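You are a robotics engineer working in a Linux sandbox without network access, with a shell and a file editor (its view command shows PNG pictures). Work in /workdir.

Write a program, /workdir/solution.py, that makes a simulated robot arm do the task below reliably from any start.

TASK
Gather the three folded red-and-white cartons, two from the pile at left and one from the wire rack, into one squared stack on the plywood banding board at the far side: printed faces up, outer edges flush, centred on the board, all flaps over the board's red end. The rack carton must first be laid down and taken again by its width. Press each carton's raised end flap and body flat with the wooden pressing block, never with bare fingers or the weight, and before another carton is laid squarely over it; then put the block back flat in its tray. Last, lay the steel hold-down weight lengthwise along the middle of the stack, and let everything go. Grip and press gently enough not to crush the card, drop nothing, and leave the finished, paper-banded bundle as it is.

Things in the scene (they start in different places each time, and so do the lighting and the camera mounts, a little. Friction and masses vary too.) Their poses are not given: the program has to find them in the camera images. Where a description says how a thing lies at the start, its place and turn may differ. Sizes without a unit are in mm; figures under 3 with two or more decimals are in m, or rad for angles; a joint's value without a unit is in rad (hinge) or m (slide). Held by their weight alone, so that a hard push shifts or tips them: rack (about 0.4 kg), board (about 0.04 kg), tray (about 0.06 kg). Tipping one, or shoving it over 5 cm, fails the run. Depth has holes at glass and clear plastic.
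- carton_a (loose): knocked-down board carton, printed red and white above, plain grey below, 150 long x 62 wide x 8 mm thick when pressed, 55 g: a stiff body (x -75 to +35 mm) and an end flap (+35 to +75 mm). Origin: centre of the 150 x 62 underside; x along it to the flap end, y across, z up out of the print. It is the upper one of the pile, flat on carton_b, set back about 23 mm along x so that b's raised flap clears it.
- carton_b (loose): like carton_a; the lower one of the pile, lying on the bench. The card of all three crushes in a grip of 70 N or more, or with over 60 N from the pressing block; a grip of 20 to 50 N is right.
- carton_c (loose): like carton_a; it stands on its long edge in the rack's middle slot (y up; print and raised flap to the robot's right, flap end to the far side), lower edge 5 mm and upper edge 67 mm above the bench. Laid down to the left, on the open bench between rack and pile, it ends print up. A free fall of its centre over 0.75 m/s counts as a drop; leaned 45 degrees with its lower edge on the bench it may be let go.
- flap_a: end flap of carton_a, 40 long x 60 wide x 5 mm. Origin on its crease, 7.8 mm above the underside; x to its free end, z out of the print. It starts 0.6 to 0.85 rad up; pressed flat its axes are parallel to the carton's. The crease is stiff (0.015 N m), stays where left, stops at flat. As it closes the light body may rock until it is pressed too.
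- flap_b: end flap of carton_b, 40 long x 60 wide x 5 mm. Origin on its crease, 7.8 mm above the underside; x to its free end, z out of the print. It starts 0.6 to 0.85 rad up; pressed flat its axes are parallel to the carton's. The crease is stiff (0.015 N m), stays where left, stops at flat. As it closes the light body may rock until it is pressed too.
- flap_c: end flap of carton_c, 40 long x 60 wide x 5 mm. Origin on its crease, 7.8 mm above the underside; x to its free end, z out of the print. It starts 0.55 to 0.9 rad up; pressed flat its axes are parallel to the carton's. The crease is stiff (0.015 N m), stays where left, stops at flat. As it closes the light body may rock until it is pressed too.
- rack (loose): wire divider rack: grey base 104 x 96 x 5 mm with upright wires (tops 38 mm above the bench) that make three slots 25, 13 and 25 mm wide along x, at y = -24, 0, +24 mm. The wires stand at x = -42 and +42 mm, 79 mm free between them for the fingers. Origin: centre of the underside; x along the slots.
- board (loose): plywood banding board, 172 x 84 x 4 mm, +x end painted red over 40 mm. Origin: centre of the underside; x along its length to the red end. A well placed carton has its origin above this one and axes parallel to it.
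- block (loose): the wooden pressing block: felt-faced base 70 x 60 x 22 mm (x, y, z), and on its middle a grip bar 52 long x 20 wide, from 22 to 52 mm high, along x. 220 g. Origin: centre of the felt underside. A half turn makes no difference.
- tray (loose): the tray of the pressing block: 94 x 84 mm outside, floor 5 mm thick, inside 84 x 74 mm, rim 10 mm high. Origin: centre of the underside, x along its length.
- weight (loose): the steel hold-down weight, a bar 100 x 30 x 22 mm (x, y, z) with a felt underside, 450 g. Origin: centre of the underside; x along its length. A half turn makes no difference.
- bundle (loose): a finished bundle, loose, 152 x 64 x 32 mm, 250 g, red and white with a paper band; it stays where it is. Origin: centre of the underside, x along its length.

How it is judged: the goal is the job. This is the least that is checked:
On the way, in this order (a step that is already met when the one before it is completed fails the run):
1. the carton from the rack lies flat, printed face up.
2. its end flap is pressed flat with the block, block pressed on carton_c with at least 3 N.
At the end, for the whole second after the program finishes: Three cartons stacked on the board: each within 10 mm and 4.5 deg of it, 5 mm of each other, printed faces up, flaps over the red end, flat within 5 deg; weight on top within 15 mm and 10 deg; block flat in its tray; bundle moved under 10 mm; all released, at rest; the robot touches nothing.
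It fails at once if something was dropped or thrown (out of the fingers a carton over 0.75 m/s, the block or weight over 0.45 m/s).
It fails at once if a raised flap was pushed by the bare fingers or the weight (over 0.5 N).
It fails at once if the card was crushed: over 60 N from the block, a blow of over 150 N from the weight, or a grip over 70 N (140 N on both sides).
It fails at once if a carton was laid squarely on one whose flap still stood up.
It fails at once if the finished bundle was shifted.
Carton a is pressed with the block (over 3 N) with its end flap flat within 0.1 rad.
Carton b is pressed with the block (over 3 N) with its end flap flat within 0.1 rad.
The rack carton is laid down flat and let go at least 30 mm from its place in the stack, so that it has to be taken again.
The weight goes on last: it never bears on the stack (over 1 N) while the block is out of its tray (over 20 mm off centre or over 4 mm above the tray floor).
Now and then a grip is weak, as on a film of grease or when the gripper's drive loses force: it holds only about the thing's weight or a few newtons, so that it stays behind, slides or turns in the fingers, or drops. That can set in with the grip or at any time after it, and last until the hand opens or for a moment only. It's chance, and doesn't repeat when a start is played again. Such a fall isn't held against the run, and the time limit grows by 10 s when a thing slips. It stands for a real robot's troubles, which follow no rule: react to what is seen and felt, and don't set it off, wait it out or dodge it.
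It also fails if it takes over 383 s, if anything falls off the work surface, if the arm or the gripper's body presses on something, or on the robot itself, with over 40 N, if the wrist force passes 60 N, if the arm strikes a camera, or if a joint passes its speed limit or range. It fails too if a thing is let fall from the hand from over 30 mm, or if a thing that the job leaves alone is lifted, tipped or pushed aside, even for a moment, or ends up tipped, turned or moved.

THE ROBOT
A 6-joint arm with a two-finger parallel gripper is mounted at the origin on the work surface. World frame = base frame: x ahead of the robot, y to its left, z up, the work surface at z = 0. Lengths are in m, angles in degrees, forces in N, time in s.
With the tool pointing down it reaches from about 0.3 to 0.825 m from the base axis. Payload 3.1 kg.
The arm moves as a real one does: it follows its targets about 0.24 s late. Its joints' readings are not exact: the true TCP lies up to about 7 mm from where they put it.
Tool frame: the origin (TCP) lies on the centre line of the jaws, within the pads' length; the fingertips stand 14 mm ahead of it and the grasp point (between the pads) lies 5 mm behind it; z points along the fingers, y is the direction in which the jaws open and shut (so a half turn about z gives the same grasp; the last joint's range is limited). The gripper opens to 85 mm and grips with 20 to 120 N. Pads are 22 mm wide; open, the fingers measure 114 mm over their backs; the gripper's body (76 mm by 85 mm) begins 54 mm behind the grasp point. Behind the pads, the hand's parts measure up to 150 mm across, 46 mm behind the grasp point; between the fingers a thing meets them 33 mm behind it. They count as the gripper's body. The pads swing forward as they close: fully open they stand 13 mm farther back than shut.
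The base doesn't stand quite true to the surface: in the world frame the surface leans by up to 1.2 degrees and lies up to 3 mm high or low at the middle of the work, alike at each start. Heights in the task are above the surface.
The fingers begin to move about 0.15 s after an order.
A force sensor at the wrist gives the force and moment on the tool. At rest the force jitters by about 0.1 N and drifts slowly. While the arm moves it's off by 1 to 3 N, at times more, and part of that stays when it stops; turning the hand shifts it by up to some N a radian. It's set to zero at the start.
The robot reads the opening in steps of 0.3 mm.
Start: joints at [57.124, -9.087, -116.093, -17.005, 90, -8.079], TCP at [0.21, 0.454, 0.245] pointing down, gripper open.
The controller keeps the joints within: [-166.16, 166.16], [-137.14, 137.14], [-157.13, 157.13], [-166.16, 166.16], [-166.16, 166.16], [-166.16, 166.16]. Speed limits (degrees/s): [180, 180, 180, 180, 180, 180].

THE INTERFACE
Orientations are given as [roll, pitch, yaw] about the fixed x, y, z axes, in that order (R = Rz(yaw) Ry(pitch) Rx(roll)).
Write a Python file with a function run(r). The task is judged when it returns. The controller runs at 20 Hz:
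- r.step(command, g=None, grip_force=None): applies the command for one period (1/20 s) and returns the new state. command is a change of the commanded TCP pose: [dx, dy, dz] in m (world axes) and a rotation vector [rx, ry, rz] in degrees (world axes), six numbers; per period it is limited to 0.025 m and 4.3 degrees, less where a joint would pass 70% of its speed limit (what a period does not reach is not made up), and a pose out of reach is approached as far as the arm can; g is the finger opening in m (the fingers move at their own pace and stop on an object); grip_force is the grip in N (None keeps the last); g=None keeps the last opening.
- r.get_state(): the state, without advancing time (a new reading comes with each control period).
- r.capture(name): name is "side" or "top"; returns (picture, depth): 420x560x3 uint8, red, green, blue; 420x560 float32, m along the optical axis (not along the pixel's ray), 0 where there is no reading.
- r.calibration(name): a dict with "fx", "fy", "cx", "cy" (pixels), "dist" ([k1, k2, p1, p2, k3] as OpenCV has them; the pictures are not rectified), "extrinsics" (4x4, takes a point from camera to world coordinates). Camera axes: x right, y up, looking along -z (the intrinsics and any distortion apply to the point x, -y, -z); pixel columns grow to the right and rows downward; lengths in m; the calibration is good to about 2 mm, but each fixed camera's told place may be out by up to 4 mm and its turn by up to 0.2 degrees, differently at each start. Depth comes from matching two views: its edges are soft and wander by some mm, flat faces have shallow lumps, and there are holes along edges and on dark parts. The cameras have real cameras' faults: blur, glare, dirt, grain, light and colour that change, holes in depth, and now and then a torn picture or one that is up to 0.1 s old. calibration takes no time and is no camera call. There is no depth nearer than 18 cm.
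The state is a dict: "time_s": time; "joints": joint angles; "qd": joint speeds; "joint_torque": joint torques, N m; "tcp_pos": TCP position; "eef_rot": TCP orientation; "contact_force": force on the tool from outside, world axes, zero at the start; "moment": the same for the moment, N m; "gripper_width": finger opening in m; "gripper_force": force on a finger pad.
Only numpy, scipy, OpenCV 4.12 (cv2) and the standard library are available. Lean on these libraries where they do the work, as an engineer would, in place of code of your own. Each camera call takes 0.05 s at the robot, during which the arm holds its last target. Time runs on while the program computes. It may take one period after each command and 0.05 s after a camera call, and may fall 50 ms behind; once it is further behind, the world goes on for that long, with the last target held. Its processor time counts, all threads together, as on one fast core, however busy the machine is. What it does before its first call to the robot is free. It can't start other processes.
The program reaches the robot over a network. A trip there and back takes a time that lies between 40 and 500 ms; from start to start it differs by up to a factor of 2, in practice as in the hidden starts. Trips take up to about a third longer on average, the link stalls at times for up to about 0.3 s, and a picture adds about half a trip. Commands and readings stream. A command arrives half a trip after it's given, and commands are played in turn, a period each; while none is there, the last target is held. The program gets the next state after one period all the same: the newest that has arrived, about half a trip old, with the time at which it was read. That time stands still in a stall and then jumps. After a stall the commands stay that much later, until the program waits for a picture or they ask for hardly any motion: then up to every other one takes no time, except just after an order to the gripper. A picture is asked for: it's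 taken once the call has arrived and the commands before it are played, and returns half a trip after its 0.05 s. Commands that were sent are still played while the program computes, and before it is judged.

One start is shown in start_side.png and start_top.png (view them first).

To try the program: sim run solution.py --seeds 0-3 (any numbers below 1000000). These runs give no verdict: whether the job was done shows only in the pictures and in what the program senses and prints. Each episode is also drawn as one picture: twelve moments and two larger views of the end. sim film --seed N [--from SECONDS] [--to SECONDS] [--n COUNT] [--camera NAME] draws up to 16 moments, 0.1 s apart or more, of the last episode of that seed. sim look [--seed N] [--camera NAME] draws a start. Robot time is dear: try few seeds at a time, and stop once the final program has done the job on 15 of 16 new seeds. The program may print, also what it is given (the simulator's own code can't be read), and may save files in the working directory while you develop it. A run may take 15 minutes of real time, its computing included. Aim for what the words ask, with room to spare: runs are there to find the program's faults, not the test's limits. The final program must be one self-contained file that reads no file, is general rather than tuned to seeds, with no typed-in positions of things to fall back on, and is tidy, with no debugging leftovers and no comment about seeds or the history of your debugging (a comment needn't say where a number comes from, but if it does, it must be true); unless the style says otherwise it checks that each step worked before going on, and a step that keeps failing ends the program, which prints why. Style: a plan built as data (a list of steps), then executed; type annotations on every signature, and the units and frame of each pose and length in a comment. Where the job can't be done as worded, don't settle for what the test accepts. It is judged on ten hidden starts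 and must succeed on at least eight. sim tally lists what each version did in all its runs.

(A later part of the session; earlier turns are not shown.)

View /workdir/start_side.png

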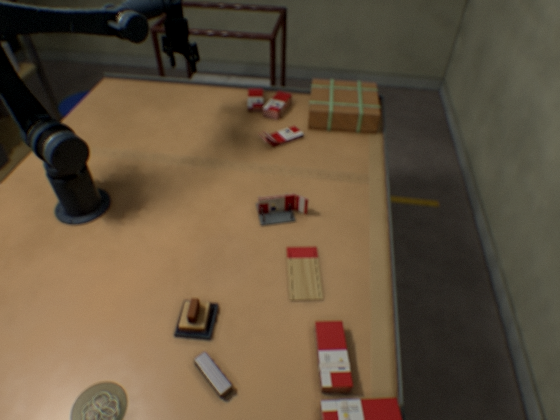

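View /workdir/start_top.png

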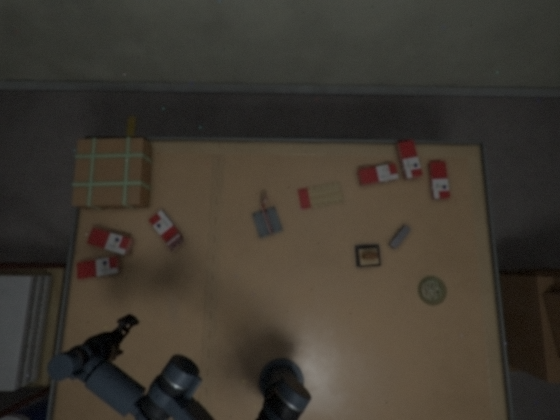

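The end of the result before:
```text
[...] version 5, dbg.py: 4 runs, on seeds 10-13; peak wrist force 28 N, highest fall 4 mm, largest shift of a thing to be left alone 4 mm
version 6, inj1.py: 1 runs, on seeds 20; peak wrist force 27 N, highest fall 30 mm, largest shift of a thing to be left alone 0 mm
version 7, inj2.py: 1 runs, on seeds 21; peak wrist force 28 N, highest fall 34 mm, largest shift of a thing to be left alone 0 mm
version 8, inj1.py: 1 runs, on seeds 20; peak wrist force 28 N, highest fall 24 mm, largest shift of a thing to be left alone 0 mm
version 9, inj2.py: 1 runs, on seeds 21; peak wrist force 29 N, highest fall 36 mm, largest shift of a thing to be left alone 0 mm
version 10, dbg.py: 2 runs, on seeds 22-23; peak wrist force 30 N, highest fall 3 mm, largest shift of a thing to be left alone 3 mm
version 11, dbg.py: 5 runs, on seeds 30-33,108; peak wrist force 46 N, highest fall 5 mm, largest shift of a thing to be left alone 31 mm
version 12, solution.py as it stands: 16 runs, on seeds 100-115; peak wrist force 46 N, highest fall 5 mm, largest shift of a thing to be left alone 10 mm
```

```bash
cd /workdir && sed -n 935,992p solution.py; grep -v "done:" f1.txt f2.txt | cut -c1-260; sim --help; ls; ls d | head -60
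```

```bash
cd /workdir && cat o4.txt | cut -c1-200
```

```text
    def route(self, goal: Array, radius: float, name: str) -> tuple[list[Array], float]:
        """Stops (xy, m, bench frame) on the way to the goal that keep a carried thing over bare bench
        where they can, and the height (m) of the tallest thing that it passes over."""
        heights = widened(self.scene.obstacles(name), radius)
        start, end, share = self.arm.pose[:2], goal[:2], np.linspace(0, 1, 25)
        vias = lattice(np.arange(0.24, 0.76, 0.03), np.arange(-0.54, 0.56, 0.03))  # m, bench frame
        vias = np.vstack([start, vias[np.abs(np.linalg.norm(vias, axis=1) - 0.55) < 0.21]])
        lines = np.concatenate([arc(start, vias, share), arc(vias, end, share)], axis=1)
        below = heights[cells(lines)]
        cost = (np.linalg.norm(np.diff(lines, axis=1), axis=2) * (1 + 80 * below[:, 1:])).sum(1)
        cost[0] -= 0.12  # m: the direct way saves a stop
        best = int(cost.argmin())
        return [vias[best]] * (best > 0), float(below[best].max())

    # -- taking and putting

    def easiest(self, *poses: Array) -> Callable[[Array], Array]:
        """Whether to take all the hand poses as they are or half-turned, whichever suits the wrist."""
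        def effort(turn: Callable[[Array], Array]) -> float:
            angles = np.array([wrist_angle(pose) for pose in (self.arm.pose, *map(turn, poses))])
            beyond = max(np.abs(angles[1:]).max() - WRIST_LIMIT, 0)
            return float(np.abs(np.diff(angles)).sum() + 1000 * beyond)

        return min((np.copy, half_turned), key=effort)

    def grasp_point(self, thing: Thing) -> Array:
        """Where (m, the thing's own frame) the hand can take it without the fingers meeting anything else."""
        grasp, heights = GRASPS[thing.name], self.scene.obstacles(thing.name)
        across = np.linspace(grasp.width / 2 + 0.002, grasp.opening / 2 + 0.012, 6)
        options = []
        for rank, x in enumerate(grasp.places):
            tips = lattice(x + np.linspace(-0.012, 0.012, 5), np.r_[across, -across])
            tips = apply(matrix(thing.pose), np.c_[tips, np.full(len(tips), grasp.tips)])
            extra = max((heights[cells(tips)] + 0.0015 - tips[:, 2]).max(), 0.0)
            options.append((extra + 0.0003 * rank, x, extra))
        _, x, extra = min(options)
        if extra > grasp.leeway:
            raise Failure(f"the fingers have no room to take {thing.name}")
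        return np.array([x, 0, grasp.tips + extra - tip_setback(grasp.width)])

    def take(self, name: str, hand: Array) -> None:
        """Grip the thing with the hand at the given pose (bench frame)."""
        grasp = GRASPS[name]
        self.arm.travel(hand, grasp.opening)
        self.arm.settle()
        self.scene.disturb(name)
        self.arm.close_on(name, grasp.width, grasp.force)

    def carry(self, name: str, hand: Array, above: float) -> None:
        """Bring the held thing to the hand pose (bench frame), low over whatever is on the way.

        above is the height (m) of the hand over the thing's underside."""
        stops, tallest = self.route(hand, GRASPS[name].radius, name)
        z = max(tallest + CLEARANCE + above, self.arm.pose[Z] + BREAK_AWAY, hand[Z])  # m, bench frame
        self.arm.rise(z, SLOW)
        start = self.arm.pose
        for stop in stops:
            first, second = np.linalg.norm(stop - start[:2]), np.linalg.norm(stop - hand[:2])
f1.txt:seed 100: ran (250.09 s, 5.19 s of it while the program computed)
f1.txt:  peaks (forces smoothed over 0.04 s; joint_speed as a share of its limit): {'wrist_N': 29.16, 'joint_speed': 0.51}
f1.txt:  printed:
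f1.txt:seed 101: ran (275.22 s, 6.05 s of it while the program computed)
f1.txt:  peaks (forces smoothed over 0.04 s; joint_speed as a share of its limit): {'wrist_N': 30.17, 'joint_speed': 0.48}
f1.txt:  printed:
f1.txt:      180 s  mishap: carton_b slipped out of the fingers
f1.txt:      238 s  mishap: weight slipped out of the fingers
f1.txt:seed 102: ran (220.77 s, 5.25 s of it while the program computed)
f1.txt:  peaks (forces smoothed over 0.04 s; joint_speed as a share of its limit): {'wrist_N': 26.67, 'joint_speed': 0.5}
f1.txt:  printed:
f1.txt:seed 103: ran (252.42 s, 5.15 s of it while the program computed)
f1.txt:  peaks (forces smoothed over 0.04 s; joint_speed as a share of its limit): {'wrist_N': 25.89, 'joint_speed': 0.5}
f1.txt:  printed:
f1.txt:    the block has shifted in the fingers: taking it afresh
f1.txt:    the block has shifted in the fingers: taking it afresh
f1.txt:seed 104: ran (213.72 s, 5.12 s of it while the program computed)
f1.txt:  peaks (forces smoothed over 0.04 s; joint_speed as a share of its limit): {'wrist_N': 28.1, 'joint_speed': 0.39}
f1.txt:  printed:
f1.txt:seed 105: ran (239.21 s, 4.92 s of it while the program computed)
f1.txt:  peaks (forces smoothed over 0.04 s; joint_speed as a share of its limit): {'wrist_N': 27.79, 'joint_speed': 0.43}
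f1.txt:  printed:
f1.txt:    felt nothing under carton_b
f1.txt:      203 s  mishap: bad grip on weight: 29 mm, 23 N
f1.txt:seed 106: ran (219.97 s, 6.06 s of it while the program computed)
f1.txt:  peaks (forces smoothed over 0.04 s; joint_speed as a share of its limit): {'wrist_N': 28.44, 'joint_speed': 0.36}
f1.txt:  printed:
f1.txt:      172 s  mishap: carton_c slipped out of the fingers
f1.txt:seed 107: ran (252.77 s, 6.17 s of it while the program computed)
f1.txt:  peaks (forces smoothed over 0.04 s; joint_speed as a share of its limit): {'wrist_N': 26.34, 'joint_speed': 0.39}
f1.txt:  printed:
f1.txt:seed 100 drawn, picture: /workdir/pics/film_35_100.png
f1.txt:seed 101 drawn, picture: /workdir/pics/film_35_101.png
f1.txt:seed 102 drawn, picture: /workdir/pics/film_35_102.png
f1.txt:seed 103 drawn, picture: /workdir/pics/film_35_103.png
f1.txt:seed 104 drawn, picture: /workdir/pics/film_35_104.png
f1.txt:seed 105 drawn, picture: /workdir/pics/film_35_105.png
f1.txt:seed 106 drawn, picture: /workdir/pics/film_35_106.png
f1.txt:seed 107 drawn, picture: /workdir/pics/film_35_107.png
f1.txt:8 run
f2.txt:seed 108: ran (317.07 s, 8.12 s of it while the program computed)
f2.txt:  peaks (forces smoothed over 0.04 s; joint_speed as a share of its limit): {'wrist_N': 46.4, 'joint_speed': 0.68}
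f2.txt:  printed:
f2.txt:      257 s  mishap: bad grip on carton_c: 44 mm, 18 N
f2.txt:      270 s  mishap: bad grip on carton_c: 34 mm, 38 N
f2.txt:      283 s  mishap: bad grip on carton_c: 34 mm, 37 N
f2.txt:      296 s  mishap: bad grip on carton_c: 40 mm, 35 N
f2.txt:      309 s  mishap: bad grip on carton_c: 43 mm, 38 N
f2.txt:    stopped: could not stack the rack carton: bad grip on carton_c: 43 mm, 38 N
f2.txt:seed 109: ran (220.17 s, 4.81 s of it while the program computed)
f2.txt:  peaks (forces smoothed over 0.04 s; joint_speed as a share of its limit): {'wrist_N': 24.05, 'joint_speed': 0.51}
f2.txt:  printed:
f2.txt:seed 110: ran (279.94 s, 6.06 s of it while the program computed)
f2.txt:  peaks (forces smoothed over 0.04 s; joint_speed as a share of its limit): {'wrist_N': 28.06, 'joint_speed': 0.38}
f2.txt:  printed:
f2.txt:       88 s  mishap: bad grip on block: 20 mm, 12 N
f2.txt:      204 s  mishap: carton_b slipped out of the fingers
f2.txt:seed 111: ran (226.08 s, 4.72 s of it while the program computed)
f2.txt:  peaks (forces smoothed over 0.04 s; joint_speed as a share of its limit): {'wrist_N': 27.23, 'joint_speed': 0.48}
f2.txt:  printed:
f2.txt:seed 112: ran (262.73 s, 6.27 s of it while the program computed)
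f2.txt:  peaks (forces smoothed over 0.04 s; joint_speed as a share of its limit): {'wrist_N': 28.9, 'joint_speed': 0.38}
f2.txt:  printed:
f2.txt:seed 113: ran (204.71 s, 4.99 s of it while the program computed)
f2.txt:  peaks (forces smoothed over 0.04 s; joint_speed as a share of its limit): {'wrist_N': 25.67, 'joint_speed': 0.5}
f2.txt:  printed:
f2.txt:seed 114: ran (261.56 s, 4.79 s of it while the program computed)
f2.txt:  peaks (forces smoothed over 0.04 s; joint_speed as a share of its limit): {'wrist_N': 29.31, 'joint_speed': 0.46}
f2.txt:  printed:
f2.txt:    felt nothing under carton_b
f2.txt:seed 115: ran (255.76 s, 5.83 s of it while the program computed)
f2.txt:  peaks (forces smoothed over 0.04 s; joint_speed as a share of its limit): {'wrist_N': 30.63, 'joint_speed': 0.46}
f2.txt:  printed:
f2.txt:seed 108 drawn, picture: /workdir/pics/film_43_108.png
f2.txt:seed 109 drawn, picture: /workdir/pics/film_43_109.png
f2.txt:seed 110 drawn, picture: /workdir/pics/film_43_110.png
f2.txt:seed 111 drawn, picture: /workdir/pics/film_43_111.png
f2.txt:seed 112 drawn, picture: /workdir/pics/film_43_112.png
f2.txt:seed 113 drawn, picture: /workdir/pics/film_43_113.png
f2.txt:seed 114 drawn, picture: /workdir/pics/film_43_114.png
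f2.txt:seed 115 drawn, picture: /workdir/pics/film_43_115.png
f2.txt:8 run
usage: sim [-h] {run,look,film,tally} ...

positional arguments:
  {run,look,film,tally}

options:
  -h, --help            show this help message and exit
cap.py
d
dbg.py
e1.py
ed.py
f1.txt
f2.txt
fin.py
i1.txt
i2.txt
inj1.py
inj2.py
mk.py
o1.txt
o2.txt
o3.txt
o4.txt
off.py
pics
reg.py
rl.py
solution.py
start_side.png
start_top.png
t.py
v.py
wk.py
cap1799218165149695813.pkl
cap1799218165638477232.pkl
cap1799218166569025975.pkl
cap1799218167103718111.pkl
cap1799218191221461457.pkl
cap1799218197510543706.pkl
e1_0.4119.pkl
run_43741.pkl
run_43741.pkl.0
run_43741.pkl.1
```

```text
seed 108: ran (296.17 s, 8.07 s of it while the program computed)
  peaks (forces smoothed over 0.04 s; joint_speed as a share of its limit): {'wrist_N': 45.98, 'joint_speed': 0.68}
  printed:
      bias [0. 0.] plane [-13.   -9.   11.1]
      18 feel 6.8s dz=-6.8 None
      bias [0. 0.] plane [-13.   -9.   11.3]
      26 feel 3.7s dz=-4.4 None
      bias [0. 0.] plane [-12.8  -9.3  11.2]
      34 feel 4.4s dz=-3.4 None
      bias [0. 0.] plane [-14.  -10.5  12.1]
       35 s  done: feel the height of the bench
      49 feel 5.5s dz=-0.1 carton_c
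      53 carton_c [402.6 116.1   0.    0.    0.   12.8] d=[ 12.6 -23.9   3. ] flap 0.59 mis 0.9
       53 s  done: lay the rack carton down
      53 carton_a [502.3 283.4   8.    0.    0.  -52.2] d=[-0.1 -0.1 -0.1] flap 0.82 mis 1.3
      53 board [693.9 110.2   0.    0.    0.  104.7] d=[0. 0. 0.] flap 0.00 mis 0.3
      74 feel 5.1s dz=-0.1 carton_a
      78 carton_a [713.1  70.2   4.    0.    0.  105.8] d=[ 19.1 -40.    1.1] flap 0.89 mis 1.1
      78 board [694.8 108.2   0.    0.    0.  103.9] d=[ 0.9 -2.  -0.9] flap 0.00 mis 0.9
      96 feel 5.7s dz=-0.5 carton_a
      100 carton_a [701.2 111.6   4.    0.    0.  107. ] d=[6.4 3.4 3.2] flap 0.89 mis 1.1
      bias [-5.6 -1.4] plane [-14.  -10.5  12.1]
      100 board [697.4 110.    0.    0.    0.  107.1] d=[2.6 1.8 3.2] flap 0.00 mis 1.0
      100 s  done: put the pile's upper carton on the board
      100 block [ 578.  -328.     5.     0.     0.   -70.4] d=[-0.1  0.1  0. ] flap 0.00 mis 1.0
      100 carton_b [517.  264.7   0.    0.    0.  -53.9] d=[ 0.5  0.9 -2.9] flap 0.67 mis 1.4
      100 carton_c [402.6 116.1   0.    0.    0.   12.8] d=[ 0. -0.  0.] flap 0.59 mis 0.9
      100 tray [ 574.8 -327.1    0.     0.     0.   -72.4] d=[ 0.1  0.1 -0. ] flap 0.00 mis 2.0
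      122 feel 6.2s dz=-0.5 block
      129 feel 3.5s dz=-0.1 block
      139 feel 7.1s dz=-0.5 block
      146 feel 3.4s dz=-0.1 block
      158 feel 8.3s dz=-0.4 block
      165 feel 3.9s dz=-0.2 block
      176 feel 6.3s dz=-0.6 block
      182 block [ 574.6 -328.9    5.     0.     0.   -72. ] d=[-0.2 -1.8  0.4] flap 0.00 mis 0.8
      182 carton_a [701.4 111.6   4.    0.    0.  107.2] d=[ 0.2 -0.   0.2] flap 0.04 mis 0.5
      182 carton_b [517.3 264.7   0.    0.    0.  -54.1] d=[ 0.3  0.1 -0.2] flap 0.07 mis 0.8
      182 carton_c [403.4 116.1   0.    0.    0.   12.7] d=[ 0.8  0.  -0.1] flap 0.04 mis 0.9
      182 s  done: press the three cartons flat
      182 tray [ 574.8 -327.4    0.     0.     0.   -72.4] d=[ 0.  -0.3 -0. ] flap 0.00 mis 1.6
      182 s  done: put the block back in its tray
      182 board [697.3 109.1   0.    0.    0.  107.1] d=[-0.1 -0.9 -0. ] flap 0.00 mis 0.7
      199 feel 5.5s dz=-0.3 carton_a
      203 carton_a [698.4 109.    4.    0.    0.  107.9] d=[ 1.1 -0.1  0.8] flap 0.03 mis 0.8
      bias [-6.  -1.6] plane [-14.  -10.5  12.1]
      203 board [699.2 109.8   0.    0.    0.  108.6] d=[2.  0.7 1.5] flap 0.00 mis 1.3
      203 s  done: square the bottom carton on the board
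      203 carton_b [517.4 264.7   0.    0.    0.  -54. ] d=[0. 0. 0.] flap 0.07 mis 0.9
      221 feel 4.8s dz=2.2 carton_b
      226 carton_b [697.3 110.5  12.    0.    0.  106.6] d=[-1.1  1.5 -1.3] flap -0.56 mis 1.0
      bias [-5.5 -2.3] plane [-14.  -10.5  12.1]
      226 s  done: stack the pile's lower carton
      226 carton_c [403.4 116.1   0.    0.    0.   12.7] d=[ 0.  -0.1 -0. ] flap 0.04 mis 0.6
      235 s  mishap: bad grip on carton_c: 49 mm, 31 N
      239 carton_c [401.2 118.1   0.    0.    0.   14.3] d=[-2.2  2.   1.6] flap 0.03 mis 0.8
      239 carton_b [697.3 110.5  12.    0.    0.  106.6] d=[0.1 0.  0. ] flap -0.55 mis 1.1
      248 s  mishap: bad grip on carton_c: 32 mm, 19 N
      251 carton_c [404.8  98.7   0.    0.    0.    1.9] d=[  3.6 -19.4 -12.4] flap 0.02 mis 0.8
      251 carton_b [697.3 110.5  12.    0.    0.  106.6] d=[-0. -0.  0.] flap -0.56 mis 1.2
      261 s  mishap: bad grip on carton_c: 36 mm, 37 N
      264 carton_c [403.6 100.3   0.    0.    0.    2.2] d=[-1.2  1.6  0.3] flap 0.03 mis 0.8
      264 carton_b [697.3 110.5  12.    0.    0.  106.7] d=[-0.   0.   0.1] flap -0.55 mis 1.1
      274 s  mishap: bad grip on carton_c: 27 mm, 22 N
      277 carton_c [403.   79.2   0.    0.    0.   -7.1] d=[ -0.6 -21.1  -9.3] flap 0.03 mis 0.9
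      277 carton_b [697.3 110.5  12.    0.    0.  106.7] d=[-0.1 -0.   0. ] flap -0.55 mis 1.1
      287 s  mishap: bad grip on carton_c: 42 mm, 35 N
      290 carton_c [402.3  79.4   0.    0.    0.   -5.5] d=[-0.8  0.2  1.5] flap 0.03 mis 0.6
      290 carton_b [697.2 110.5  12.    0.    0.  106.7] d=[-0.1  0.  -0. ] flap -0.56 mis 1.0
    stopped: could not stack the rack carton: bad grip on carton_c: 42 mm, 35 N
    peakF [22, 18, 29, 6, 9, 10, 9, 10, 11, 11, 13, 12, 8, 9, 11] grip 43
    d/run_43741.pkl
seed 108 drawn, picture: /workdir/pics/film_44_108.png
1 run
```

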